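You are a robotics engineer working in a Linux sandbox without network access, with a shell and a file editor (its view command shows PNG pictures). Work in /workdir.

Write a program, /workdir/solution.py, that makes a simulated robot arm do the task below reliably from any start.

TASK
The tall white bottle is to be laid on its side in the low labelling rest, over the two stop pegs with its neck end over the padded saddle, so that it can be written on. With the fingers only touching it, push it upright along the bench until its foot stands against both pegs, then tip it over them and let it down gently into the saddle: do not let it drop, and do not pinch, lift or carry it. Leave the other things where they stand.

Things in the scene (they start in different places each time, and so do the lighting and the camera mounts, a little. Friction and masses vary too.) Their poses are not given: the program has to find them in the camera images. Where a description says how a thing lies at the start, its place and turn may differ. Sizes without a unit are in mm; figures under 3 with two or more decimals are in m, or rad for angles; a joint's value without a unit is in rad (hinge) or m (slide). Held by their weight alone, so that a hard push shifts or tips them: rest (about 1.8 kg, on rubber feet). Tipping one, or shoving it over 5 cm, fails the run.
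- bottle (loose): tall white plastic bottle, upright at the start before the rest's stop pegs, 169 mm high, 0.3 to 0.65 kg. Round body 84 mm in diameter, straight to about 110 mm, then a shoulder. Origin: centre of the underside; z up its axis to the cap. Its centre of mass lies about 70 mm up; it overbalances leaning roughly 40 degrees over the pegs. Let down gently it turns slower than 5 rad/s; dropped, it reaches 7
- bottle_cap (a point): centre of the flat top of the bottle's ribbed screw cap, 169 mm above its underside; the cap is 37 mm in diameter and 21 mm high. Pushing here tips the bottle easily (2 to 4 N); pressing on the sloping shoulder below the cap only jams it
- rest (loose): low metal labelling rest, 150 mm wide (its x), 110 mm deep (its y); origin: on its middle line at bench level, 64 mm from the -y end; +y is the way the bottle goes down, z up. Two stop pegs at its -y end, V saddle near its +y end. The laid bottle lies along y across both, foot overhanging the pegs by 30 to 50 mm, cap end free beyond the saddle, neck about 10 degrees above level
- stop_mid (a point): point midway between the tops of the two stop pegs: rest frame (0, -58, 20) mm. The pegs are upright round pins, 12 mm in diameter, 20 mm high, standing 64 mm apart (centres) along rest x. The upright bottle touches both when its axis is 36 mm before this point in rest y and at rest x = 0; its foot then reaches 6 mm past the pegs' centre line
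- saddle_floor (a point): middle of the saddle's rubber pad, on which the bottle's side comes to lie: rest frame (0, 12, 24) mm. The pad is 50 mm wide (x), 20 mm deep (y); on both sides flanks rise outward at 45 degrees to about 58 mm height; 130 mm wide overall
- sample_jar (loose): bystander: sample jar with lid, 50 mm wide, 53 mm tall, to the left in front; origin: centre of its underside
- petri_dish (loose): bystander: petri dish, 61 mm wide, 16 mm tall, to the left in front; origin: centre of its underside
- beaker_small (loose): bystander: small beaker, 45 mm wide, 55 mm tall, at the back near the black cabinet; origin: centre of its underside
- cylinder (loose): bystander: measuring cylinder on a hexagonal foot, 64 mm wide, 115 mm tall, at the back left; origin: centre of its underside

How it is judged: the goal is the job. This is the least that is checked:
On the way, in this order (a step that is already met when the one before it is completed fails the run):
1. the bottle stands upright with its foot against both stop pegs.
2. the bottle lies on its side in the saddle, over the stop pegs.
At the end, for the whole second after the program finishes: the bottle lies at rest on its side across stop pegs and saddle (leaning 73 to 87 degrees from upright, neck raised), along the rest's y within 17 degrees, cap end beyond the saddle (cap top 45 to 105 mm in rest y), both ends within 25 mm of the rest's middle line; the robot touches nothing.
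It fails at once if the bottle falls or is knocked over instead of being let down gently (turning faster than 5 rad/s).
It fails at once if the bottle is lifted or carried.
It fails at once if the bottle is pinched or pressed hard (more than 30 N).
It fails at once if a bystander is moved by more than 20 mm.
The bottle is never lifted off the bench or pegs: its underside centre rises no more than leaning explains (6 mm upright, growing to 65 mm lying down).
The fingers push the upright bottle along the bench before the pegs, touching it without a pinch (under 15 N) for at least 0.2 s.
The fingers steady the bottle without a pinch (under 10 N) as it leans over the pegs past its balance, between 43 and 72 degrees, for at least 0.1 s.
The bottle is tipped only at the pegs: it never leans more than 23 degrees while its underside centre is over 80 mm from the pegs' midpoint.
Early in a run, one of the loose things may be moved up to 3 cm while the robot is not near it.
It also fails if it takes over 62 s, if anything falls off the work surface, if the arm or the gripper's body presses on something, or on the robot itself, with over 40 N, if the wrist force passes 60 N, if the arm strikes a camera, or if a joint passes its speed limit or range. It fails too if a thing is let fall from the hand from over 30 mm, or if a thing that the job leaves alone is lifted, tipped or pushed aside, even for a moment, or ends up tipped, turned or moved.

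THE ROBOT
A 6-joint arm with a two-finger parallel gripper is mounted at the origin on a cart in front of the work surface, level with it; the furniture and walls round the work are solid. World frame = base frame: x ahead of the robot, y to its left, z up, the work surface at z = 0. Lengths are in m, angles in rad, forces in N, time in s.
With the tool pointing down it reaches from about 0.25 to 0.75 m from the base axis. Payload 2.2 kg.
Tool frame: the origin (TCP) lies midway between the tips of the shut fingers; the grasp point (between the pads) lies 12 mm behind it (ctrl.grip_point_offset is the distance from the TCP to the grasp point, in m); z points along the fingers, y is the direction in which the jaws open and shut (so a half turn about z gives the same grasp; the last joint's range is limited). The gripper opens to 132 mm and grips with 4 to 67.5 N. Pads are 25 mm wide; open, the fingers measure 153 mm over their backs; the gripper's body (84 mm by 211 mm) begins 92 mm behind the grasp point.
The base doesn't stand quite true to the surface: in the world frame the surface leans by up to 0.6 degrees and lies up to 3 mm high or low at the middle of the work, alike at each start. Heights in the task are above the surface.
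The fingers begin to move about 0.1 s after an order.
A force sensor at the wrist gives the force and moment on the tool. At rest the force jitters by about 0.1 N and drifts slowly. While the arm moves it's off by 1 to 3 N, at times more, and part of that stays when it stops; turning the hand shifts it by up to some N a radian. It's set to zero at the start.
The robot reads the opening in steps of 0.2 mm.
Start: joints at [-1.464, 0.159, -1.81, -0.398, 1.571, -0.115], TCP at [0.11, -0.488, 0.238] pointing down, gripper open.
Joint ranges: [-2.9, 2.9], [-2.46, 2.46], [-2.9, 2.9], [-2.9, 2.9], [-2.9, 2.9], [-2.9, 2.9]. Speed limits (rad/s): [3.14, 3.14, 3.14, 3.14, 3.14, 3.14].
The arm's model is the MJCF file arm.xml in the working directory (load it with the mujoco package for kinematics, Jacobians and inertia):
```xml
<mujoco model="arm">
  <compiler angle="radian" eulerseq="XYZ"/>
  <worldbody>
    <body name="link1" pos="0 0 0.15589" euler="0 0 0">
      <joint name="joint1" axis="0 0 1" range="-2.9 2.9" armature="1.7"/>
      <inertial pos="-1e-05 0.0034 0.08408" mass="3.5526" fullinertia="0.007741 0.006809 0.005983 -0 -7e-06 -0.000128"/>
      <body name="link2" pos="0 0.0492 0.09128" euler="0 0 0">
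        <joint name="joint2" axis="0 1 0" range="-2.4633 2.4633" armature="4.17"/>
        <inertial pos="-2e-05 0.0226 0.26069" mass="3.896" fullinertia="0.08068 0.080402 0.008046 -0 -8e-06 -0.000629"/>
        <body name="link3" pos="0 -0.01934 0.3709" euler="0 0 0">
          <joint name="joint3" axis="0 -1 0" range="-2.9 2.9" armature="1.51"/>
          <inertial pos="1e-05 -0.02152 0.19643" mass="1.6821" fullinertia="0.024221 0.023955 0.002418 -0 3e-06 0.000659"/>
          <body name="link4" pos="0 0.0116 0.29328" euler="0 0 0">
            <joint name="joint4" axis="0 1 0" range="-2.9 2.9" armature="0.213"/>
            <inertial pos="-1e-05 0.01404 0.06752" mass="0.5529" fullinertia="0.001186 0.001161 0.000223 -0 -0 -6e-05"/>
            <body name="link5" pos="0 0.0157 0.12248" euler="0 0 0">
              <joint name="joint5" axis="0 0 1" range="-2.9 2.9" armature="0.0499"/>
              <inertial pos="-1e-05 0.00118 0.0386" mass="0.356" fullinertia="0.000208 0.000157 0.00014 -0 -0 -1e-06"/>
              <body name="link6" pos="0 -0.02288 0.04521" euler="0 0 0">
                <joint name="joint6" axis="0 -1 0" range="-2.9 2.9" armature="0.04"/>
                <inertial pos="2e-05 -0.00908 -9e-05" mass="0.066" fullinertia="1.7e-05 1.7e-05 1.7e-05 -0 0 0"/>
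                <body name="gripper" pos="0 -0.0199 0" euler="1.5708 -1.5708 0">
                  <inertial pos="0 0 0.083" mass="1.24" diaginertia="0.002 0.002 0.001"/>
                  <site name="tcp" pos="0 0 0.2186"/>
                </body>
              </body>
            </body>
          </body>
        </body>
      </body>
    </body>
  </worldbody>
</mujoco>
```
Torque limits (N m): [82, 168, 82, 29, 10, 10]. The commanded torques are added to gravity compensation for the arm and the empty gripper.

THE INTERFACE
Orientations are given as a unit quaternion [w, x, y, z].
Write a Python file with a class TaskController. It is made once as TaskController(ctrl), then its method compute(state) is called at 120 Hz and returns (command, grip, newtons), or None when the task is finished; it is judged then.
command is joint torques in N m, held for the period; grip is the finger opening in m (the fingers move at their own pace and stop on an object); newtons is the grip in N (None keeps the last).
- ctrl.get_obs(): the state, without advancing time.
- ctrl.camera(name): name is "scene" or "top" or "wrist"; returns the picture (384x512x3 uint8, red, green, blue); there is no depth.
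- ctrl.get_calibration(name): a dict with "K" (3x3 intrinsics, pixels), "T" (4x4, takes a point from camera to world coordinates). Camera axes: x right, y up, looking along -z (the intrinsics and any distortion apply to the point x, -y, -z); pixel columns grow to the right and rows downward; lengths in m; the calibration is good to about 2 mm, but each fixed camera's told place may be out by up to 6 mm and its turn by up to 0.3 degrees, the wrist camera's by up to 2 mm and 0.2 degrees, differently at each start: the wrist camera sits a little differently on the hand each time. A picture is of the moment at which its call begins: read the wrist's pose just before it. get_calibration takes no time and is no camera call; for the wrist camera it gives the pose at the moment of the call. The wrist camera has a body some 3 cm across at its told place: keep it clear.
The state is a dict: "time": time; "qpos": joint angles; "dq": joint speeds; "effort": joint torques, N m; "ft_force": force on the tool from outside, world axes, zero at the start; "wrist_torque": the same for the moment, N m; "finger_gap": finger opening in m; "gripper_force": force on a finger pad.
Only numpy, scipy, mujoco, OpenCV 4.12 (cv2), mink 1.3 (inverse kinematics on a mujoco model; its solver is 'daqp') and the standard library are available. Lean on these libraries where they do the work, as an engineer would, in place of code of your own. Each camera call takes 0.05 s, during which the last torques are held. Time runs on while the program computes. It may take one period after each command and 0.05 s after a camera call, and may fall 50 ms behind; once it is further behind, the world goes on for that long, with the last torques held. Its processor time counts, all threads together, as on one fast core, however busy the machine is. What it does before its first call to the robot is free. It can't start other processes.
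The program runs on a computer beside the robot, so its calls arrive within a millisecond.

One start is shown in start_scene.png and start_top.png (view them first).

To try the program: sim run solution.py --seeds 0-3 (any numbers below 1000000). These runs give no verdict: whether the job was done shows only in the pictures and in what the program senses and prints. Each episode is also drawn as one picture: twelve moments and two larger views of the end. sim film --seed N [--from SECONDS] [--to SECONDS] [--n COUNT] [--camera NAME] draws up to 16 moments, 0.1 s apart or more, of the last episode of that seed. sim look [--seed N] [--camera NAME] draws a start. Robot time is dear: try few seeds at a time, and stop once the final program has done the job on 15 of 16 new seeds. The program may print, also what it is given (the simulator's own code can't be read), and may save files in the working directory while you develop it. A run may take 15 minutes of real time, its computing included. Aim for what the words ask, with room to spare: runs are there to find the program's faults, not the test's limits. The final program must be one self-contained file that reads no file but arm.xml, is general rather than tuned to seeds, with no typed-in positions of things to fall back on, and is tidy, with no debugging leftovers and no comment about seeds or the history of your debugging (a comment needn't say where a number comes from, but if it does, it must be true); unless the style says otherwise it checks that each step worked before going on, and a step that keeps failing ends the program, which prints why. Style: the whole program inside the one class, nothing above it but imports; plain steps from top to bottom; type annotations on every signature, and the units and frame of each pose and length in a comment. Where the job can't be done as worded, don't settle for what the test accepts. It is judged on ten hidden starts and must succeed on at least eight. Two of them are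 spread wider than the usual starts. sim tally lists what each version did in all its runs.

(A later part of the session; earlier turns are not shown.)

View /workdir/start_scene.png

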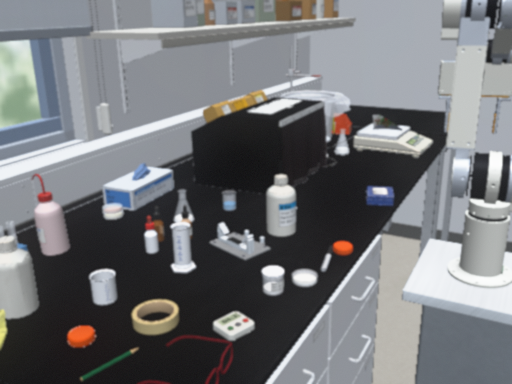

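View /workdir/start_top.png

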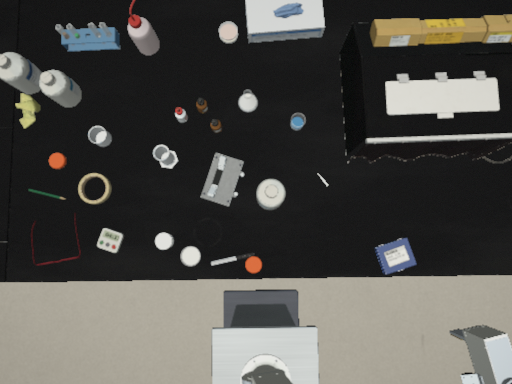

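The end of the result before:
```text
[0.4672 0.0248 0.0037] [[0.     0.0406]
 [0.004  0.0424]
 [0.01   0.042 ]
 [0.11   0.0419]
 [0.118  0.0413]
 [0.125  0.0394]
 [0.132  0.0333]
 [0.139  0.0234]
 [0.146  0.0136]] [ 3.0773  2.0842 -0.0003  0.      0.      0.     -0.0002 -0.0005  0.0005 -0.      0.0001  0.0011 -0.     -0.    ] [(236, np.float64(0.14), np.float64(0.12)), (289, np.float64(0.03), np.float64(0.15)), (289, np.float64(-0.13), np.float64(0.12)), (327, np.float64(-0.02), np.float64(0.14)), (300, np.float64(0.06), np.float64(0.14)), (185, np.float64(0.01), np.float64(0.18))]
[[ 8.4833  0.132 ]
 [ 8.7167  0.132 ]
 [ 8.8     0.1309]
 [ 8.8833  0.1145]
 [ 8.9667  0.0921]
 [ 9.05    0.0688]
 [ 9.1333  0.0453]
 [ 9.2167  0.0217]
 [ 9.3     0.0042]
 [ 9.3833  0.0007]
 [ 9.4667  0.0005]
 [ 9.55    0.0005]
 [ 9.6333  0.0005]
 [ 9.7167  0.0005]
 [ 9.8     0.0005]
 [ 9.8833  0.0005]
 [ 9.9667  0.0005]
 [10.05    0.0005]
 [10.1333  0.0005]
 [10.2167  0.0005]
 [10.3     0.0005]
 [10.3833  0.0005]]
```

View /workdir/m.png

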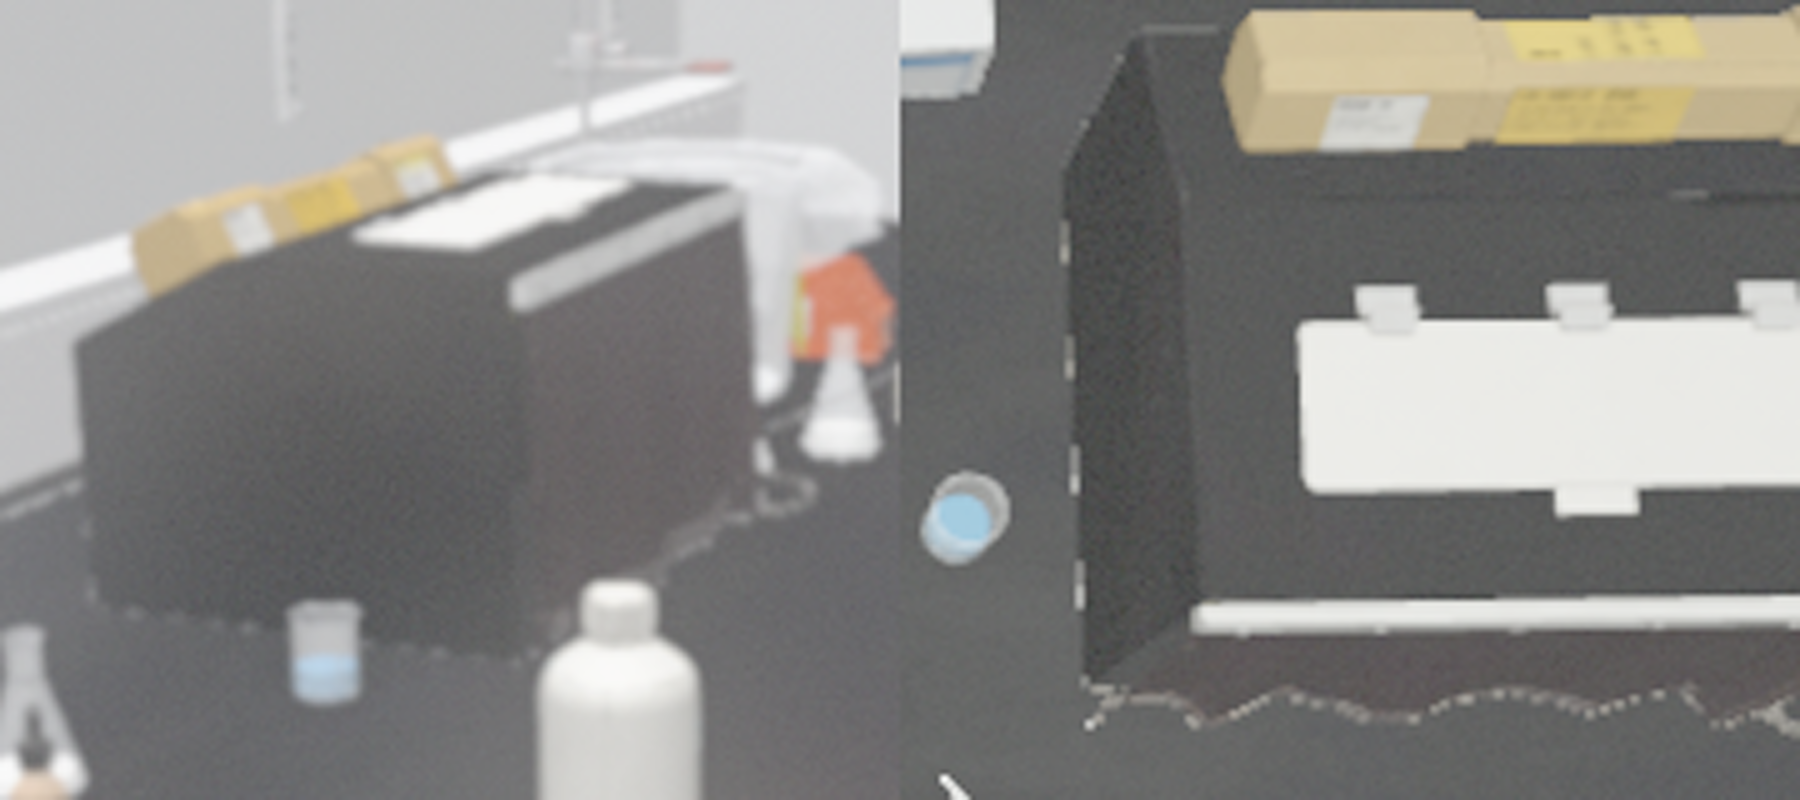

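```bash
cd /workdir; cat > dev/hand.py <<'E'
import pickle,glob,cv2,numpy as np,mujoco,itertools
sh,log=pickle.load(open(glob.glob('data/p1*')[0],'rb'))
S=[s for s in sh if s[0]=='scene']
m=mujoco.MjModel.from_xml_path('arm.xml');d=mujoco.MjData(m)
def proj(s,P):
    K,T=s[1]['K'],s[1]['T'];c=(P-T[:3,3])@T[:3,:3];return np.c_[K[0,2]+K[0,0]*c[:,0]/-c[:,2],K[1,2]+K[1,1]*c[:,1]/c[:,2]]+[3.08,2.08]
out=[]
for k in (1,2,3,4,5,7):
    s=S[k];d.qpos[:]=s[3]['qpos'];mujoco.mj_forward(m,d);R=d.site_xmat.reshape(3,3);p=d.site_xpos[0]
    c=proj(s,(p-R[:,2]*.12)[None])[0].astype(int)-[70,75];c=np.maximum(c,0)
    im=cv2.resize(s[2][c[1]:c[1]+150,c[0]:c[0]+150,::-1],None,fx=4,fy=4,interpolation=cv2.INTER_CUBIC);g=s[3]['finger_gap']/2
    for box in ([(-.042,.042),(-.1055,.1055),(-.205,-.1035)],[(-.0125,.0125),(g,g+.0105),(-.1035,0)],[(-.0125,.0125),(-g,-g-.0105),(-.1035,0)]):
        P=np.array(list(itertools.product(*box)));uv=((proj(s,P@R.T+p)-c+.5)*4).astype(int)
        for i in range(8):
            for b in(1,2,4):
                if not i&b: cv2.line(im,tuple(map(int,uv[i])),tuple(map(int,uv[i|b])),(0,0,255),1)
    out.append(im)
cv2.imwrite('m.png',np.vstack([np.hstack(out[:3]),np.hstack(out[3:])]))
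E
python dev/hand.py
```

View /workdir/m.png

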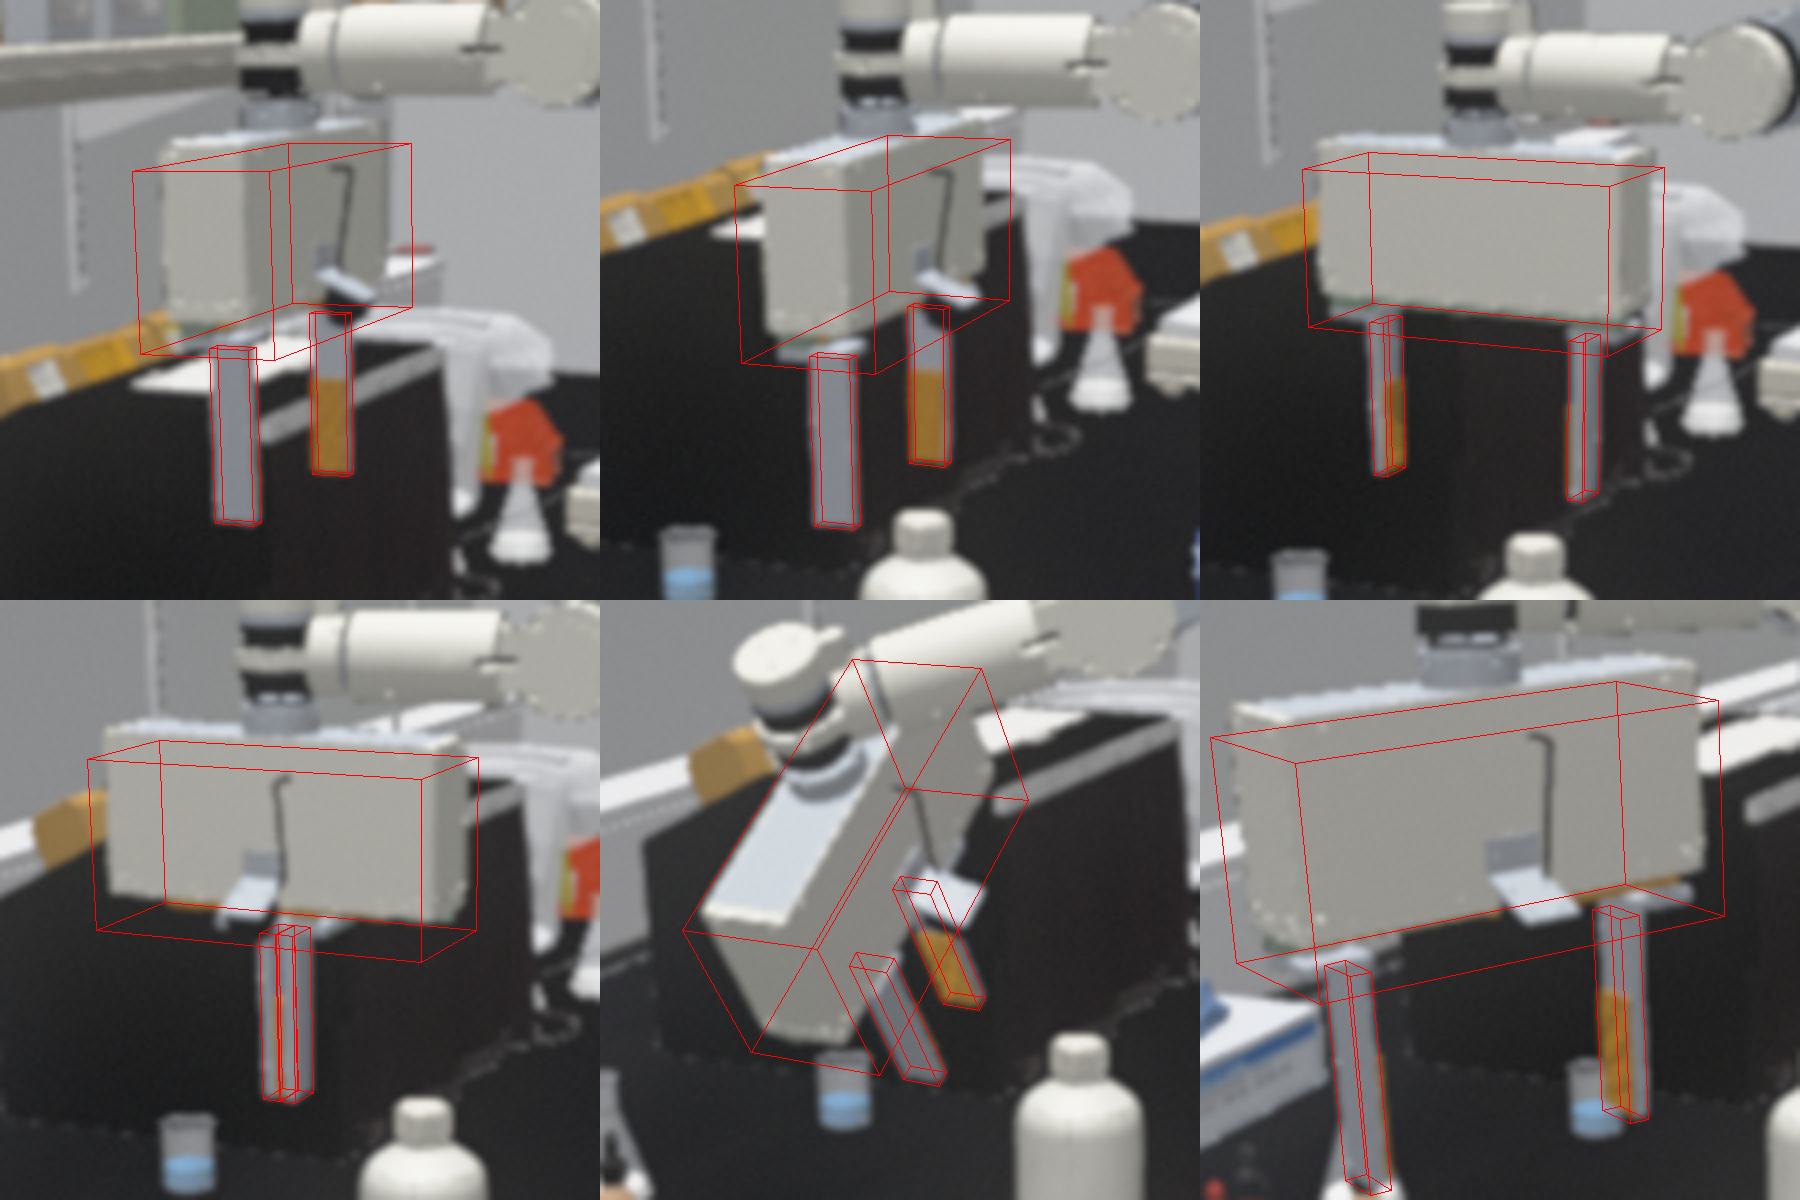

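```bash
cd /workdir; cat > solution.py <<'E'
import itertools
from typing import Any, Callable, Generator

import cv2
import mink
import mujoco
import numpy as np
from scipy.ndimage import map_coordinates
from scipy.optimize import least_squares
from scipy.spatial.transform import Rotation, Slerp


class TaskController:
    """Pushes the bottle against the rest's pegs, then tips it over them into the saddle.

    Two fingertips push the bottle's foot to the pegs. The hand then takes the cap loosely
    between its jaws: the rear finger tips the bottle, and past its balance the cap leans on
    the front finger, which lowers it. The jaws never close on the bottle.

    Lengths are in m, angles in rad, forces in N, times in s. A pose is a 4x4 matrix. Frames:
    world (robot base), rest (y the way the bottle goes down, z up), bottle (origin under
    its foot, z to the cap) and tool (origin at the TCP, z along the fingers, y across the
    jaws). Each step is a generator that yields once per control period.
    """

    Step = Generator[None, None, Any]

    # Bottle, in its own frame (m). Profiles are (height, radius) pairs.
    RADIUS, HEIGHT, CAP_RADIUS = 0.042, 0.169, 0.0185
    BODY_PROFILE = ((0.0, 0.0405), (0.004, 0.042), (0.112, 0.042), (0.119, 0.0412),
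                    (0.125, 0.0394), (0.132, 0.0333), (0.139, 0.0234))
    CAP_PROFILE = ((0.148, 0.0185), (0.1675, 0.0185), (0.169, 0.017))

    # Rest, in its own frame (m). Boxes are (low corner, high corner).
    PEG_X, PEG_Y, PEG_TOP, PEG_RADIUS = 0.032, -0.058, 0.020, 0.006
    SEAT = np.array([0.0, -0.0938, 0.0])  # the bottle's origin when it touches both pegs
    PLATE = ((-0.075, -0.049, 0.003), (0.075, 0.046, 0.006))
    SADDLE_PAD = ((-0.025, 0.002, 0.024), (0.025, 0.022, 0.024))

    # Hand, in the tool frame (m): boxes round the body, its bracket and the wrist camera.
    HAND = (((-0.042, -0.106, -0.22), (0.042, 0.106, -0.103)),
            ((-0.075, -0.025, -0.14), (0.0, 0.025, -0.10)),
            ((0.06, -0.04, -0.22), (0.10, 0.0, -0.18)))
    FINGER_HALF_WIDTH, FINGER_THICKNESS, FINGER_LENGTH = 0.0125, 0.0105, 0.103
    CAMERA_AHEAD = 0.08  # the wrist camera's place along tool x
    FULL_GAP = 0.132
    FINGER_LAG = 0.15  # s by which the fingers trail a slowly changing order

    # Arm: servo bandwidth (rad/s), dry (N m) and viscous (N m s) joint friction.
    BANDWIDTH = 40.0
    DRY_FRICTION = np.array([4.6, 9.4, 4.6, 1.3, 0.53, 0.6])
    VISCOUS_FRICTION = np.array([5.0, 10.0, 3.0, 0.8, 0.3, 0.3])
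    TORQUE_LIMIT = np.array([82.0, 168.0, 82.0, 29.0, 10.0, 10.0])
    MAX_WRIST_FOLD = 1.9  # rad of joint 4; folded further, the wrist nears the forearm

    TRAVEL_HEIGHT = 0.235  # world z (m) at which the TCP clears everything on the bench
    PEG_GAP_OK = 0.002  # m between bottle and peg that still counts as standing against it

    # ------------------------------------------------------------------ control loop

    def __init__(self, ctrl: Any) -> None:
        self.ctrl = ctrl
        self.model = mujoco.MjModel.from_xml_path("arm.xml")
        self.data = mujoco.MjData(self.model)
        self.kinematics = mink.Configuration(self.model)
        self.tcp_task = mink.FrameTask("tcp", "site", position_cost=1.0, orientation_cost=0.3)
        self.state = ctrl.get_obs()
        self.q_goal = np.array(self.state["qpos"])  # joint angles (rad)
        self.dq_goal = np.zeros(6)  # joint speeds (rad/s)
        self.gap = self.FULL_GAP  # ordered finger opening (m)
        self.parked = True  # no torque: joint friction holds the arm while pictures are worked on
        self.force = np.zeros(3)  # smoothed wrist force, world axes (N)
        self.rest = np.eye(4)  # pose of the rest in the world
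        self.bottle = np.zeros(3)  # the upright bottle's origin in the world (m)
        self.mount_error = np.zeros(2)  # wrist camera's shift along its own x and y (m)
        self.views: list[dict] = []  # the pictures of the latest survey
        self.steps = self.job()

    def compute(self, state: dict) -> tuple[np.ndarray, float, float] | None:
        self.state = state
        self.force += 0.25 * (np.asarray(state["ft_force"]) - self.force)
        try:
            next(self.steps)
        except StopIteration:
            return None
        except RuntimeError as reason:
            print(f"Stopped at {state['time']:.1f} s: {reason}")
            return None
        return self.torques(), self.gap, 10.0

    def torques(self) -> np.ndarray:
        """Joint torques (N m): inertia-scaled PD control plus friction compensation."""
        if self.parked:
            return np.zeros(6)
        self.data.qpos[:] = self.state["qpos"]
        mujoco.mj_forward(self.model, self.data)
        error = self.q_goal - self.state["qpos"]
        wanted = self.BANDWIDTH**2 * error + 1.5 * self.BANDWIDTH * (self.dq_goal - self.state["dq"])
        torque = np.zeros(6)
        mujoco.mj_mulM(self.model, self.data, torque, wanted)
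        torque += self.DRY_FRICTION * np.tanh((self.dq_goal + 15.0 * error) / 0.01)
        torque += self.VISCOUS_FRICTION * self.dq_goal
        return np.clip(torque, -self.TORQUE_LIMIT, self.TORQUE_LIMIT)

    # ------------------------------------------------------------------ the job

    def job(self) -> Step:
        # 1. Find the rest and the bottle: roughly from the top camera, then with the wrist's.
        yield from self.park()
        top = self.picture("top")
        self.rest = self.spot_rest(top)
        self.bottle = self.spot_bottle(top)
        yield from self.survey(rest_first=True)

        # 2. Push the bottle along the bench until it stands against both pegs.
        for _ in range(3):
            yield from self.push_to_pegs()
            yield from self.survey(rest_first=False)
            gaps = self.peg_gaps()
            print(f"Pushed: gaps to the pegs {gaps[0] * 1e3:.1f} and {gaps[1] * 1e3:.1f} mm.")
            if gaps.max() < self.PEG_GAP_OK:
                break
        else:
            raise RuntimeError("three pushes did not bring the bottle against both pegs")

        # 3. Tip it over the pegs and let it down, the hand leaning clear of what stands near.
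        swing = self.choose_swing()
        yield from self.lay_down(swing)

        # 4. Check that it lies in the saddle.
        yield from self.check_laid()

    def survey(self, rest_first: bool) -> Step:
        """Measures the rest and the upright bottle in three wrist pictures."""
        stations = [("rest", 0.0), ("bottle", 0.0), ("bottle", np.pi / 2)]  # hand's turn from rest x
        self.gap = 0.04
        for _ in range(3):
            self.views = []
            for thing, turn in stations if rest_first else stations[::-1]:
                yield from self.hover(self.rest[:3, 3] if thing == "rest" else self.bottle, turn)
                view = self.picture("wrist")
                self.views.append(view)
                if thing == "rest":
                    self.rest = self.spot_rest(view)
                else:
                    self.bottle = self.spot_bottle(view)
            if self.fit_rest_and_bottle():
                return
            print("The pictures do not agree; looking again.")
            rest_first = not rest_first
        raise RuntimeError("cannot make out the rest and an upright bottle")

    def push_to_pegs(self) -> Step:
        """Pushes the bottle low down, cradled between two fingertips, until the pegs stop it."""
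        seat = self.apply(self.rest, self.SEAT)  # world
        offset = self.apply(np.linalg.inv(self.rest), self.bottle) - self.SEAT  # rest frame
        distance = float(np.hypot(offset[0], offset[1]))
        bearing = np.clip(np.arctan2(offset[0], -offset[1]), -0.7, 0.7)  # of the push, from rest y
        if distance < 0.01:
            bearing = np.clip(bearing, -0.3, 0.3)
        heading = self.yaw(self.rest) + bearing  # of the push, anticlockwise from world y
        along = np.array([-np.sin(heading), np.cos(heading), 0.0])  # world

        # The hand turns and leans to the robot's side, away from the furniture at the back.
        facing = np.clip(-0.3, heading - 0.25, heading + 0.25)
        for lean in np.radians([36, 27, 18, 9, 0]):
            if all(self.comfortable(self.push_pose(p, facing, lean)) for p in (self.bottle, seat)):
                break
        self.gap = 0.04 / np.cos(lean)
        start = self.push_pose(self.bottle - 0.012 * along, facing, lean)
        yield from self.move(self.above(start))
        if not (yield from self.move(self.shifted(start, (0, 0, 0.02)), speed=0.16, max_force=7.0)) \
                or not (yield from self.move(start, speed=0.04, max_force=7.0)):
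            yield from self.move(self.above(self.tcp_goal()))
            raise RuntimeError("the hand met something on its way down behind the bottle")

        # Slide it most of the way, then creep on until the force rises at the pegs.
        near = self.push_pose(seat - 0.005 * along, facing, lean)
        beyond = self.push_pose(seat + 0.004 * along, facing, lean)
        if (yield from self.move(near, speed=0.035, max_force=10.0)):
            yield from self.move(beyond, speed=0.005, max_force=3.0)
        yield from self.wait(0.2)
        back = self.shifted(self.tcp_goal(), -0.012 * along)
        yield from self.move(back, speed=0.03)
        yield from self.move(self.above(back))
        self.bottle = seat

    def choose_swing(self) -> float:
        """Sideways lean of the hand (rad) that keeps it best clear of things beyond the saddle."""
        things = self.occupied_space()
        costs = {}
        for swing in np.radians([0, 15, 30, 40, 50, -15, -30, -45]):
            path = [self.tipping_pose(lean, swing) for lean in np.radians([0, 45, 55, 65, 73, 80])]
            if not all(self.comfortable(pose) for pose, _ in path):
                continue
            room = np.min([self.clearance(things, pose, gap) for pose, gap in path], axis=0)
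            costs[swing] = np.sum(np.maximum(1.0 - room / 0.025, 0.0) ** 3) + abs(swing)
        if not costs:
            raise RuntimeError("the arm cannot reach the rest")
        return min(costs, key=costs.get)

    def lay_down(self, swing: float) -> Step:
        """Takes the cap loosely between the jaws and leads it down into the saddle."""
        start, loose_gap = self.tipping_pose(0.0, swing)
        self.gap = loose_gap + 0.016
        yield from self.move(self.shifted(start, (0, 0, 0.05)))
        if not (yield from self.move(start, speed=0.05, max_force=5.0)):
            yield from self.move(self.above(self.tcp_goal()))
            raise RuntimeError("the fingers met something on their way down beside the cap")
        self.gap = loose_gap
        yield from self.wait(0.35)

        duration, last_lean = 12.0, np.radians(80.0)

        def lean_at(share: float) -> float:
            return last_lean * self.ease(share, ramp=0.2)

        def pose_at(share: float) -> np.ndarray:
            self.gap = self.tipping_pose(lean_at(share + self.FINGER_LAG / duration), swing)[1]
            return self.tipping_pose(lean_at(share), swing)[0]

        if not (yield from self.follow(pose_at, duration, max_force=12.0)):
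            raise RuntimeError("the bottle jammed while being tipped; the hand stays to steady it")

        # Drop the front finger away from the cap, draw it out from under it, and rise.
        end = self.tcp_goal()
        clear = self.shifted(end, -0.003 * end[:3, 1])
        yield from self.move(clear, speed=0.01)
        out = self.shifted(clear, -0.045 * end[:3, 2])
        yield from self.move(out, speed=0.05)
        yield from self.move(self.above(out))

    def check_laid(self) -> Step:
        """Measures the laid bottle in two wrist pictures and reports how it lies."""
        views = []
        for y in (0.06, -0.06):  # rest y of the camera (m)
            yield from self.hover(self.apply(self.rest, np.array([0.0, y, 0.0])), 0.0)
            views.append(self.picture("wrist"))

        def in_rest(p: np.ndarray) -> np.ndarray:
            """Pose of the bottle in the rest frame from its origin (m), turn and lean (rad)."""
            return self.pose(p[:3], Rotation.from_euler("ZX", [p[3], -p[4]]))

        lean = np.radians(78.0)
        guess = np.r_[self.leaning_bottle(lean)[:3, 3], 0.0, lean]
        p, seen = self.fit_outlines(
            views, lambda p: ([self.bottle_parts(self.rest @ in_rest(p))], self.mount_error),
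            guess, np.array([0.01, 0.02, 0.005, 0.1, 0.05]))
        cap = self.apply(in_rest(p), np.array([0.0, 0.0, self.HEIGHT]))  # rest frame
        report = (f"lean {np.degrees(p[4]):.1f} deg, cap at rest y {cap[1] * 1e3:.0f} mm, "
                  f"foot {p[0] * 1e3:.0f} and cap {cap[0] * 1e3:.0f} mm off the middle line")
        if seen.min() < 0.3:
            raise RuntimeError("the bottle is not seen lying in the rest")
        if not (73 < np.degrees(p[4]) < 87 and 0.045 < cap[1] < 0.105
                and max(abs(p[0]), abs(cap[0])) < 0.025):
            raise RuntimeError(f"the bottle does not lie right: {report}")
        print(f"Done: the bottle lies in the saddle, {report}.")

    # ------------------------------------------------------------------ geometry of the moves

    def peg_gaps(self) -> np.ndarray:
        """Gap (m) between the upright bottle and each peg."""
        x, y, _ = self.apply(np.linalg.inv(self.rest), self.bottle)
        reach = np.hypot(x - np.array([-self.PEG_X, self.PEG_X]), y - self.PEG_Y)
        return reach - self.RADIUS - self.PEG_RADIUS

    def push_pose(self, bottle: np.ndarray, facing: float, lean: float) -> np.ndarray:
        """World pose of the tool whose fingertips, 40 mm apart, touch the bottle's back.

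        bottle is its origin in the world (m); facing is the hand's turn from world y and
        lean its sideways lean to the robot (rad). It also tilts back, to clear the shoulder.
        """
        tilt = np.radians(22.0)
        behind = np.sqrt(self.RADIUS**2 - 0.02**2) + self.FINGER_HALF_WIDTH * np.cos(tilt)
        height = 0.018 + 0.033 * np.sin(lean)  # leaves the lower fingertip 12 mm above the bench
        hand = Rotation.from_euler("YXZX", [-lean, tilt, np.pi / 2, np.pi])
        return self.pose(bottle, Rotation.from_euler("z", facing)) @ self.pose((0, -behind, height), hand)

    def leaning_bottle(self, lean: float) -> np.ndarray:
        """Pose, in the rest frame, of the bottle leaning (rad) on both pegs' top edges."""
        axis = np.array([0.0, np.sin(lean), np.cos(lean)])
        under = np.array([0.0, np.cos(lean), -np.sin(lean)])
        edge = np.linspace(0.0, np.pi / 2, 30)  # round a peg's top edge
        across = self.PEG_X - self.PEG_RADIUS * np.cos(edge)
        standoff = np.max(np.sqrt(self.RADIUS**2 - across**2) + self.PEG_RADIUS * np.sin(edge) * axis[2])
        # The foot slides back on the bench until it overhangs the pegs by 40 mm, then lifts.
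        overhang = min((self.PEG_TOP - (self.RADIUS - standoff) * axis[1]) / axis[2], 0.04)
        origin = np.array([0.0, self.PEG_Y, self.PEG_TOP]) - standoff * under - overhang * axis
        return self.pose(origin, Rotation.from_euler("x", -lean))

    def tipping_pose(self, lean: float, swing: float) -> tuple[np.ndarray, float]:
        """World pose of the tool and finger opening (m) for the bottle at this lean (rad).

        The hand tilts with the bottle, the cap loose between its jaws, until well past the
        balance. Then the jaws open wide and the hand rises again about the cap's lower rim,
        which stays on the front pad. swing (rad) turns the hand about the jaws' direction.
        """
        degrees = np.degrees(lean)
        tilt = np.radians(degrees - 5.0 * self.ease(degrees / 50.0)
                          - 41.0 * self.ease((degrees - 47.0) / 36.0, ramp=0.12))
        gap = 0.042 + (self.FULL_GAP - 0.042) * self.ease((degrees - 49.0) / 17.0, ramp=0.2)
        rim = self.apply(self.leaning_bottle(lean), np.array([0.0, self.CAP_RADIUS, self.HEIGHT]))
        hand = self.pose(rim, Rotation.from_euler("XYX", [-tilt, -swing, np.pi]))
        play, depth = 0.0025, 0.015  # tool frame (m): from the rim to the front pad and to its tip
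        return self.rest @ hand @ self.pose((0, gap / 2 - play, depth), Rotation.identity()), gap

    def clearance(self, points: np.ndarray, tool: np.ndarray, gap: float) -> np.ndarray:
        """Distance (m) of each world point from the hand at this world pose and opening (m)."""
        side = gap / 2 + self.FINGER_THICKNESS
        fingers = ((-self.FINGER_HALF_WIDTH, -side, -self.FINGER_LENGTH), (self.FINGER_HALF_WIDTH, side, 0))
        local = self.apply(np.linalg.inv(tool), points)
        return np.min([np.linalg.norm(local - np.clip(local, low, high), axis=1)
                       for low, high in (*self.HAND, fingers)], axis=0)

    # ------------------------------------------------------------------ seeing

    def picture(self, name: str) -> dict:
        """Takes a picture: its calibration, brightness, mask of things and their outlines."""
        view = dict(self.ctrl.get_calibration(name))
        grey = cv2.GaussianBlur(self.ctrl.camera(name).max(axis=2).astype(np.float32), (0, 0), 0.7)
        bench = self.sample(view, grey, self.grid((0.35, 0.8, 0.02), (-0.3, 0.4, 0.02), (0, 1, 1)), np.nan)
        threshold = np.nanpercentile(bench, 35) + 45.0  # things are much lighter than the bench
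        view["mask"] = (grey > threshold).astype(np.float32)

        # Edges with the bench on one side, refined to the peak of the gradient (pixels).
        gradient = np.dstack([cv2.Sobel(grey, cv2.CV_32F, 1, 0), cv2.Sobel(grey, cv2.CV_32F, 0, 1)])
        slope = np.linalg.norm(gradient, axis=2)
        rows, columns = np.nonzero(cv2.Canny(grey.astype(np.uint8), 50, 100, L2gradient=True))
        edge = np.c_[columns, rows].astype(float)
        inward = gradient[rows, columns] / slope[rows, columns, None]

        def across(image: np.ndarray, step: float) -> np.ndarray:
            return map_coordinates(image, (edge + step * inward).T[::-1], order=1, mode="nearest")

        before, at, after = across(slope, -1), across(slope, 0), across(slope, 1)
        peak = np.clip(0.5 * (after - before) / np.maximum(2 * at - before - after, 1e-6), -1, 1)
        keep = (across(grey, -3) < threshold) & (across(grey, 3) > threshold)
        view["edge"], view["inward"] = (edge + peak[:, None] * inward)[keep], inward[keep]
        return view

    def spot_rest(self, view: dict) -> np.ndarray:
        """Rough world pose of the rest: the best match of its shape within the arm's reach."""
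        cell = 0.003
        plan = self.grid((0.25, 0.85, cell), (-0.35, 0.5, cell), (0.01, 1, 1))[:, :, 0]  # world
        mask = self.sample(view, view["mask"], plan, 0.0)
        patch = self.grid((-0.102, 0.103, cell), (-0.102, 0.103, cell), (0, 1, 1))[:, :, 0]
        best_score, best = 0.0, np.eye(4)
        for yaw in np.radians(np.arange(-90, 91, 4)):
            turn = Rotation.from_euler("z", yaw)
            xy = (patch @ turn.as_matrix())[..., :2]  # rest frame
            plate, pad = (np.all((xy > low[:2]) & (xy < high[:2]), axis=2)
                          for low, high in (self.PLATE, self.SADDLE_PAD))
            pegs = np.hypot(abs(xy[..., 0]) - self.PEG_X, xy[..., 1] - self.PEG_Y) < self.PEG_RADIUS
            surround = (abs(xy[..., 0]) < 0.09) & (abs(xy[..., 1]) < 0.062) & ~plate & ~pegs
            light = (plate & ~pad) | pegs
            weights = light / light.sum() - 0.7 * surround / surround.sum() - 0.3 * pad / pad.sum()
            score, place = self.best_match(mask, weights, plan)
            if score > best_score:
                best_score, best = score, self.pose((*place[:2], self.rest[2, 3]), turn)
        if best_score < 0.55:
            raise RuntimeError("the rest is not in sight")
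        return best

    def spot_bottle(self, view: dict) -> np.ndarray:
        """Rough world place (m) of the upright bottle: a disc at shoulder height before the pegs."""
        cell = 0.002
        area = self.grid((-0.2, 0.2, cell), (-0.38, -0.01, cell), (0.112, 1, 1))[:, :, 0]  # rest frame
        plan = self.apply(self.rest, area)
        reach = np.linalg.norm(self.grid((-0.054, 0.055, cell), (-0.054, 0.055, cell), (0, 1, 1)), axis=3)[..., 0]
        disc, ring = reach < self.RADIUS, (reach > self.RADIUS) & (reach < 0.054)
        weights = disc / disc.sum() - 0.5 * ring / ring.sum()
        score, place = self.best_match(self.sample(view, view["mask"], plan, 0.0), weights, plan)
        if score < 0.65:
            raise RuntimeError("no upright bottle is in sight before the pegs")
        return np.r_[place[:2], self.rest[2, 3]]

    def fit_rest_and_bottle(self) -> bool:
        """Refines the rest, the bottle and the camera's mount; True if all pictures agree."""
        def unpack(p: np.ndarray) -> tuple[np.ndarray, np.ndarray, np.ndarray]:
            return self.pose(p[:3], Rotation.from_euler("z", p[3])), np.r_[p[4:6], p[2]], p[6:]

        def scene(p: np.ndarray) -> tuple[list, np.ndarray]:
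            rest, bottle, mount_error = unpack(p)
            upright = self.pose(bottle, Rotation.identity())
            return [self.rest_parts(rest), self.bottle_parts(upright)], mount_error

        guess = np.r_[self.rest[:3, 3], self.yaw(self.rest), self.bottle[:2], self.mount_error]
        p, seen = self.fit_outlines(self.views, scene, guess,
                                    np.array([0.01, 0.01, 0.003, 0.1, 0.01, 0.01, 0.002, 0.002]))
        if seen.min() < 0.4:
            return False
        self.rest, self.bottle, self.mount_error = unpack(p)
        return True

    def fit_outlines(self, views: list[dict], scene: Callable, guess: np.ndarray,
                     spread: np.ndarray) -> tuple[np.ndarray, np.ndarray]:
        """Fits the outlines of things to the edges in the pictures, starting from a guess.

        scene(parameters) gives the things, each a list of convex parts (world points, m), and
        the camera's mount error. Returns the parameters and, for each picture and thing, the
        share of its outline that lies on an edge.
        """
        def outlines(p: np.ndarray) -> list[list[np.ndarray]]:
            things, mount_error = scene(p)
            return [[self.project(view, part, mount_error) for part in thing]
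                    for view in views for thing in things]

        def misfit(p: np.ndarray) -> np.ndarray:
            distances = [self.outline_distance(parts, points)[0] for parts, points in zip(outlines(p), edges)]
            return np.concatenate([*distances, 0.3 * (p - guess) / spread])

        p = guess
        for gate in (8.0, 3.0, 1.0, None):  # pixels within which an edge belongs to an outline
            edges, seen, shapes = [], [], outlines(p)
            for parts, view in zip(shapes, np.repeat(views, len(shapes) // len(views))):
                corners = np.vstack(parts).astype(np.float32)
                near = np.all((view["edge"] > corners.min(0) - 8) & (view["edge"] < corners.max(0) + 8), axis=1)
                distance, outward = self.outline_distance(parts, view["edge"][near])
                on = (abs(distance) < (gate or 0.8)) & (np.sum(outward * view["inward"][near], axis=1) < -0.8)
                edges.append(view["edge"][near][on])
                seen.append(on.sum() / cv2.arcLength(cv2.convexHull(corners), True))
            if gate:
                p = least_squares(misfit, p, x_scale=spread, loss="soft_l1", f_scale=0.3,
                                  diff_step=None, max_nfev=6).x
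        return p, np.array(seen)

    def occupied_space(self) -> np.ndarray:
        """World points (m) beyond the saddle where no picture shows bare bench behind."""
        area = self.grid((-0.24, 0.24, 0.006), (0.07, 0.3, 0.006), (0.035, 0.15, 0.008))  # rest frame
        points = self.apply(self.rest, area.reshape(-1, 3))
        fixed = [self.picture("scene"), self.picture("top")]
        for view, margin in [(view, 3) for view in self.views] + [(view, 7) for view in fixed]:
            mask = cv2.dilate(view["mask"], np.ones((margin, margin)))  # covers calibration error
            points = points[self.sample(view, mask, points, 1.0) > 0.5]
        return points

    def rest_parts(self, pose: np.ndarray) -> list[np.ndarray]:
        """The plate and pegs of the rest at this world pose, as world points (m)."""
        peg = self.revolve(((0.003, self.PEG_RADIUS), (self.PEG_TOP, self.PEG_RADIUS)), 16)
        plate = np.array(list(itertools.product(*zip(*self.PLATE))))
        parts = (plate, peg + (-self.PEG_X, self.PEG_Y, 0), peg + (self.PEG_X, self.PEG_Y, 0))
        return [self.apply(pose, part) for part in parts]

    def bottle_parts(self, pose: np.ndarray) -> list[np.ndarray]:
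        """The body and cap of the bottle at this world pose, as world points (m)."""
        return [self.apply(pose, self.revolve(profile, 40)) for profile in (self.BODY_PROFILE, self.CAP_PROFILE)]

    def sample(self, view: dict, image: np.ndarray, points: np.ndarray, outside: float) -> np.ndarray:
        """The image's values where world points (m) appear in the view."""
        pixels = self.project(view, points.reshape(-1, 3), np.zeros(2))
        return map_coordinates(image, pixels.T[::-1], order=1, cval=outside).reshape(points.shape[:-1])

    @staticmethod
    def project(view: dict, points: np.ndarray, mount_error: np.ndarray) -> np.ndarray:
        """Pixel (column, row) of world points (m), the camera shifted along its x and y (m)."""
        local = (points - view["T"][:3, 3]) @ view["T"][:3, :3] - np.r_[mount_error, 0.0]
        pixels = (local * (1, -1, -1)) @ view["K"].T
        return pixels[:, :2] / pixels[:, 2:]

    @staticmethod
    def outline_distance(parts: list[np.ndarray], points: np.ndarray) -> tuple[np.ndarray, np.ndarray]:
        """Signed distance (pixels) of points from the convex parts' outline, and its normal there."""
        distance, outward = np.full(len(points), np.inf), np.zeros((len(points), 2))
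        for part in parts:
            hull = part[cv2.convexHull(part.astype(np.float32), returnPoints=False)[:, 0]]
            normals = (np.roll(hull, -1, axis=0) - hull)[:, ::-1] * (1, -1)
            normals /= np.linalg.norm(normals, axis=1, keepdims=True)
            sides = points @ normals.T - np.sum(hull * normals, axis=1)
            nearer = sides.max(axis=1) < distance
            distance[nearer] = sides.max(axis=1)[nearer]
            outward[nearer] = normals[sides.argmax(axis=1)[nearer]]
        return distance, outward

    @staticmethod
    def best_match(mask: np.ndarray, weights: np.ndarray, plan: np.ndarray) -> tuple[float, np.ndarray]:
        """Highest weighted sum over a plan view's mask, and the world point (m) where it is."""
        scores = cv2.matchTemplate(mask, weights.astype(np.float32), cv2.TM_CCORR)
        _, score, _, (column, row) = cv2.minMaxLoc(scores)
        return score, plan[row + len(weights) // 2, column + len(weights) // 2]

    # ------------------------------------------------------------------ moving

    def hover(self, point: np.ndarray, turn: float) -> Step:
        """Parks the wrist camera above a world point (m), the hand turned (rad) from rest x."""
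        hand = self.pose((*point[:2], self.TRAVEL_HEIGHT), Rotation.from_euler("ZX", [self.yaw(self.rest) + turn, np.pi]))
        yield from self.move(self.shifted(hand, -self.CAMERA_AHEAD * hand[:3, 0]), speed=0.3)
        yield from self.park()

    def move(self, goal: np.ndarray, speed: float = 0.2, max_force: float = np.inf) -> Step:
        """Moves the tool straight to a world pose at about this speed (m/s); False if blocked."""
        start = self.tcp_goal()
        ends = Rotation.from_matrix([start[:3, :3], goal[:3, :3]])
        turning, shift = Slerp([0, 1], ends), goal[:3, 3] - start[:3, 3]
        duration = 0.3 + max(np.linalg.norm(shift) / speed, (ends[0].inv() * ends[1]).magnitude() / 1.3)
        ramp = min(0.5, 0.5 / duration)

        def pose_at(share: float) -> np.ndarray:
            done = self.ease(share, ramp)
            return self.pose(start[:3, 3] + done * shift, turning(done))

        return (yield from self.follow(pose_at, duration, max_force))

    def follow(self, pose_at: Callable[[float], np.ndarray], duration: float, max_force: float) -> Step:
        """Leads the tool along world poses; stops with False if the force changes by max_force."""
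        self.parked = False
        yield  # lets the clock catch up after any long computation
        began = last = self.state["time"]
        force_before = self.force.copy()
        while last < began + duration:
            yield
            now = self.state["time"]
            if np.linalg.norm(self.force - force_before) > max_force:
                self.dq_goal = np.zeros(6)
                return False
            q = self.solve(pose_at(min((now - began) / duration, 1.0)), rounds=2)
            self.q_goal, self.dq_goal, last = q, (q - self.q_goal) / max(now - last, 1e-3), now
        self.dq_goal = np.zeros(6)
        if np.abs(self.q_goal - self.state["qpos"]).max() > 0.05:
            raise RuntimeError("the arm does not follow its path")
        return True

    def park(self) -> Step:
        yield from self.wait(0.15)
        self.parked = True
        yield from self.wait(0.05)

    def wait(self, duration: float) -> Step:
        until = self.state["time"] + duration
        while self.state["time"] < until:
            yield

    def solve(self, tool: np.ndarray, rounds: int) -> np.ndarray:
        """Joint angles (rad) for a world pose of the tool, starting from the present goal."""
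        self.kinematics.update(self.q_goal)
        self.tcp_task.set_target(mink.SE3.from_matrix(tool))
        for _ in range(rounds):
            step = mink.solve_ik(self.kinematics, [self.tcp_task], 1.0, "daqp", damping=1e-6, limits=[])
            self.kinematics.integrate_inplace(step / max(1.0, np.abs(step).max() / 0.4), 1.0)
        return np.clip(self.kinematics.q, self.model.jnt_range[:, 0] + 0.05, self.model.jnt_range[:, 1] - 0.05)

    def comfortable(self, tool: np.ndarray) -> bool:
        """Whether the arm reaches this world pose of the tool without folding its wrist tightly."""
        q = self.solve(tool, rounds=10)
        return bool(np.abs(self.tcp_at(q) - tool).max() < 1e-3 and abs(q[3]) < self.MAX_WRIST_FOLD)

    def tcp_at(self, q: np.ndarray) -> np.ndarray:
        """World pose of the tool at these joint angles (rad)."""
        self.kinematics.update(q)
        return self.kinematics.get_transform_frame_to_world("tcp", "site").as_matrix()

    def tcp_goal(self) -> np.ndarray:
        """World pose of the tool that the servo is holding."""
        return self.tcp_at(self.q_goal)

    def above(self, tool: np.ndarray) -> np.ndarray:
        """The world pose raised to travelling height."""
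        return self.shifted(tool, (0, 0, self.TRAVEL_HEIGHT - tool[2, 3]))

    # ------------------------------------------------------------------ small helpers

    @staticmethod
    def pose(place: Any, turn: Rotation) -> np.ndarray:
        matrix = np.eye(4)
        matrix[:3, :3], matrix[:3, 3] = turn.as_matrix(), place
        return matrix

    @staticmethod
    def shifted(pose: np.ndarray, shift: Any) -> np.ndarray:
        """The pose moved by a shift (m) along the axes of the frame it is given in."""
        moved = pose.copy()
        moved[:3, 3] += shift
        return moved

    @staticmethod
    def apply(pose: np.ndarray, points: np.ndarray) -> np.ndarray:
        return points @ pose[:3, :3].T + pose[:3, 3]

    @staticmethod
    def yaw(pose: np.ndarray) -> float:
        return float(np.arctan2(pose[1, 0], pose[0, 0]))

    @staticmethod
    def grid(*spans: tuple[float, float, float]) -> np.ndarray:
        """Points of a grid, from (start, stop, step) along x, y and z."""
        return np.stack(np.meshgrid(*(np.arange(*span) for span in spans), indexing="ij"), axis=-1)

    @staticmethod
    def revolve(profile: tuple, count: int) -> np.ndarray:
        """Points on rings about the z axis, from (height, radius) pairs."""
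        angle = np.linspace(0, 2 * np.pi, count, endpoint=False)
        height, radius = np.repeat(profile, count, axis=0).T
        angle = np.tile(angle, len(profile))
        return np.c_[radius * np.cos(angle), radius * np.sin(angle), height]

    @staticmethod
    def ease(share: float, ramp: float = 0.5) -> float:
        """Rises from 0 to 1 as share does, speeding up and slowing down over a ramp at each end."""
        share = min(max(share, 0.0), 1.0)
        if share > 0.5:
            return 1.0 - TaskController.ease(1.0 - share, ramp)
        speeding = min(share, ramp)
        return (share - speeding / 2 - ramp / (2 * np.pi) * np.sin(np.pi * speeding / ramp)) / (1.0 - ramp)
E
cat > dev/off.py <<'E'
import sys;sys.path.insert(0,'.')
import pickle,glob,cv2,numpy as np,time
from solution import *
np.set_printoptions(precision=4,suppress=True,linewidth=150)
class Fake:
    def get_obs(s): return dict(qpos=np.array([0.09,0.12,-1.97,-0.51,1.57,0.09]),time=0)
    def get_calibration(s,n): return s.shot[1]
    def camera(s,n): return s.shot[2]
def mk():
    f=Fake();c=TaskController(f)
    def pic(s): f.shot=s; return c.picture(s[0])
    return c,pic
if __name__=='__main__':
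    sh,log=pickle.load(open(glob.glob('data/p1*')[0],'rb'))
    c,pic=mk();W=[s for s in sh if s[0]=='wrist']
    t=time.time();v=pic(sh[0]);print(time.time()-t);c.rest=c.spot_rest(v);print(time.time()-t);c.bottle=c.spot_bottle(v);print(time.time()-t,c.rest[:3,3],c.yaw(c.rest),c.bottle)
    c.views=[pic(W[i]) for i in (1,0,2)]
    c.rest=c.spot_rest(c.views[0]);c.bottle=c.spot_bottle(c.views[2]);print(c.rest[:3,3],c.yaw(c.rest),c.bottle)
    t=time.time();print(c.fit_rest_and_bottle(),time.time()-t,c.rest[:3,3],c.yaw(c.rest),c.bottle,c.mount_error)
    # plate dimensions
    views=[pic(W[i]) for i in (0,1,2,3,4)]
    def scene(p):
        c.PLATE=((-p[8],p[9],p[11]),(p[8],p[10],p[12]))
        return [c.rest_parts(c.pose(p[:3],Rotation.from_euler('z',p[3]))),c.bottle_parts(c.pose(np.r_[p[4:6],p[2]+p[13]],Rotation.identity()))],p[6:8]
    g=np.r_[c.rest[:3,3],c.yaw(c.rest),c.bottle[:2],0,0,.075,-.049,.046,.003,.006,0]
    for k in range(3): g,seen=c.fit_outlines(views,scene,g,np.r_[.01,.01,.01,.1,.01,.01,np.full(8,.003)])
    print(g,seen)
    for th in (0,20,40,47,50,55,60,65,70,75,78,80):
        c.rest=np.eye(4);T,gap=c.tipping_pose(np.radians(th),0);print(th,T[:3,3],round(gap,4),np.degrees(np.arccos(-T[2,2])).round(1),c.leaning_bottle(np.radians(th))[:3,3])
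    print(c.push_pose(np.zeros(3),0,0.5), c.tipping_pose(0,0.5)[0])
E
python dev/off.py
```

```text
0.019814491271972656
0.07220315933227539
0.07549095153808594 [0.52  0.178 0.   ] -0.3839724354387525 [0.4712 0.0252 0.    ]
[0.514 0.178 0.   ] -0.3839724354387525 [0.4667 0.0181 0.    ]
True 0.20127534866333008 [0.5163 0.1756 0.0037] -0.390808342371031 [0.4676 0.0246 0.0037] [0.0006 0.0003]
[ 0.5162  0.1762  0.0055 -0.3897  0.4674  0.0246  0.0004  0.0004  0.0756 -0.049   0.046   0.0007  0.0019 -0.002 ] [1.0367 1.1852 1.0676 1.0826 1.0917 1.168  0.9921 1.1612 0.9891 1.0462]
0 [ 0.     -0.0938  0.154 ] 0.042 0.0 [ 0.     -0.0938  0.    ]
20 [ 0.     -0.045   0.1585] 0.042 18.5 [ 0.     -0.0978  0.0144]
40 [0.     0.0015 0.143 ] 0.042 35.2 [ 0.     -0.0975  0.027 ]
47 [0.     0.0154 0.1337] 0.042 42.0 [ 0.     -0.097   0.0307]
50 [0.     0.0206 0.1288] 0.0425 43.8 [ 0.     -0.0969  0.0322]
55 [0.     0.0179 0.1272] 0.0705 42.4 [ 0.     -0.0968  0.0344]
60 [0.     0.0113 0.1258] 0.1035 41.0 [ 0.     -0.0973  0.0364]
65 [0.     0.0038 0.1214] 0.1315 39.5 [ 0.     -0.0988  0.0381]
70 [0.     0.0037 0.1072] 0.132 38.0 [ 0.     -0.1022  0.0395]
75 [0.     0.0029 0.0934] 0.132 36.6 [ 0.     -0.1052  0.0417]
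78 [0.     0.0048 0.086 ] 0.132 35.7 [ 0.     -0.104   0.0441]
80 [0.     0.006  0.0811] 0.132 35.2 [ 0.     -0.1031  0.0456]
Traceback (most recent call last):
  File "/workdir/dev/off.py", line 30, in <module>
    print(c.push_pose(np.zeros(3),0,0.5), c.tipping_pose(0,0.5)[0])
          ~~~~~~~~~~~^^^^^^^^^^^^^^^^^^^
  File "/workdir/solution.py", line 276, in push_pose
    hand = Rotation.from_euler("YXZX", [-lean, tilt, np.pi / 2, np.pi])
  File "scipy/spatial/transform/_rotation.pyx", line 1413, in scipy.spatial.transform._rotation.Rotation.from_euler
ValueError: Expected axis specification to be a non-empty string of upto 3 characters, got YXZX
```

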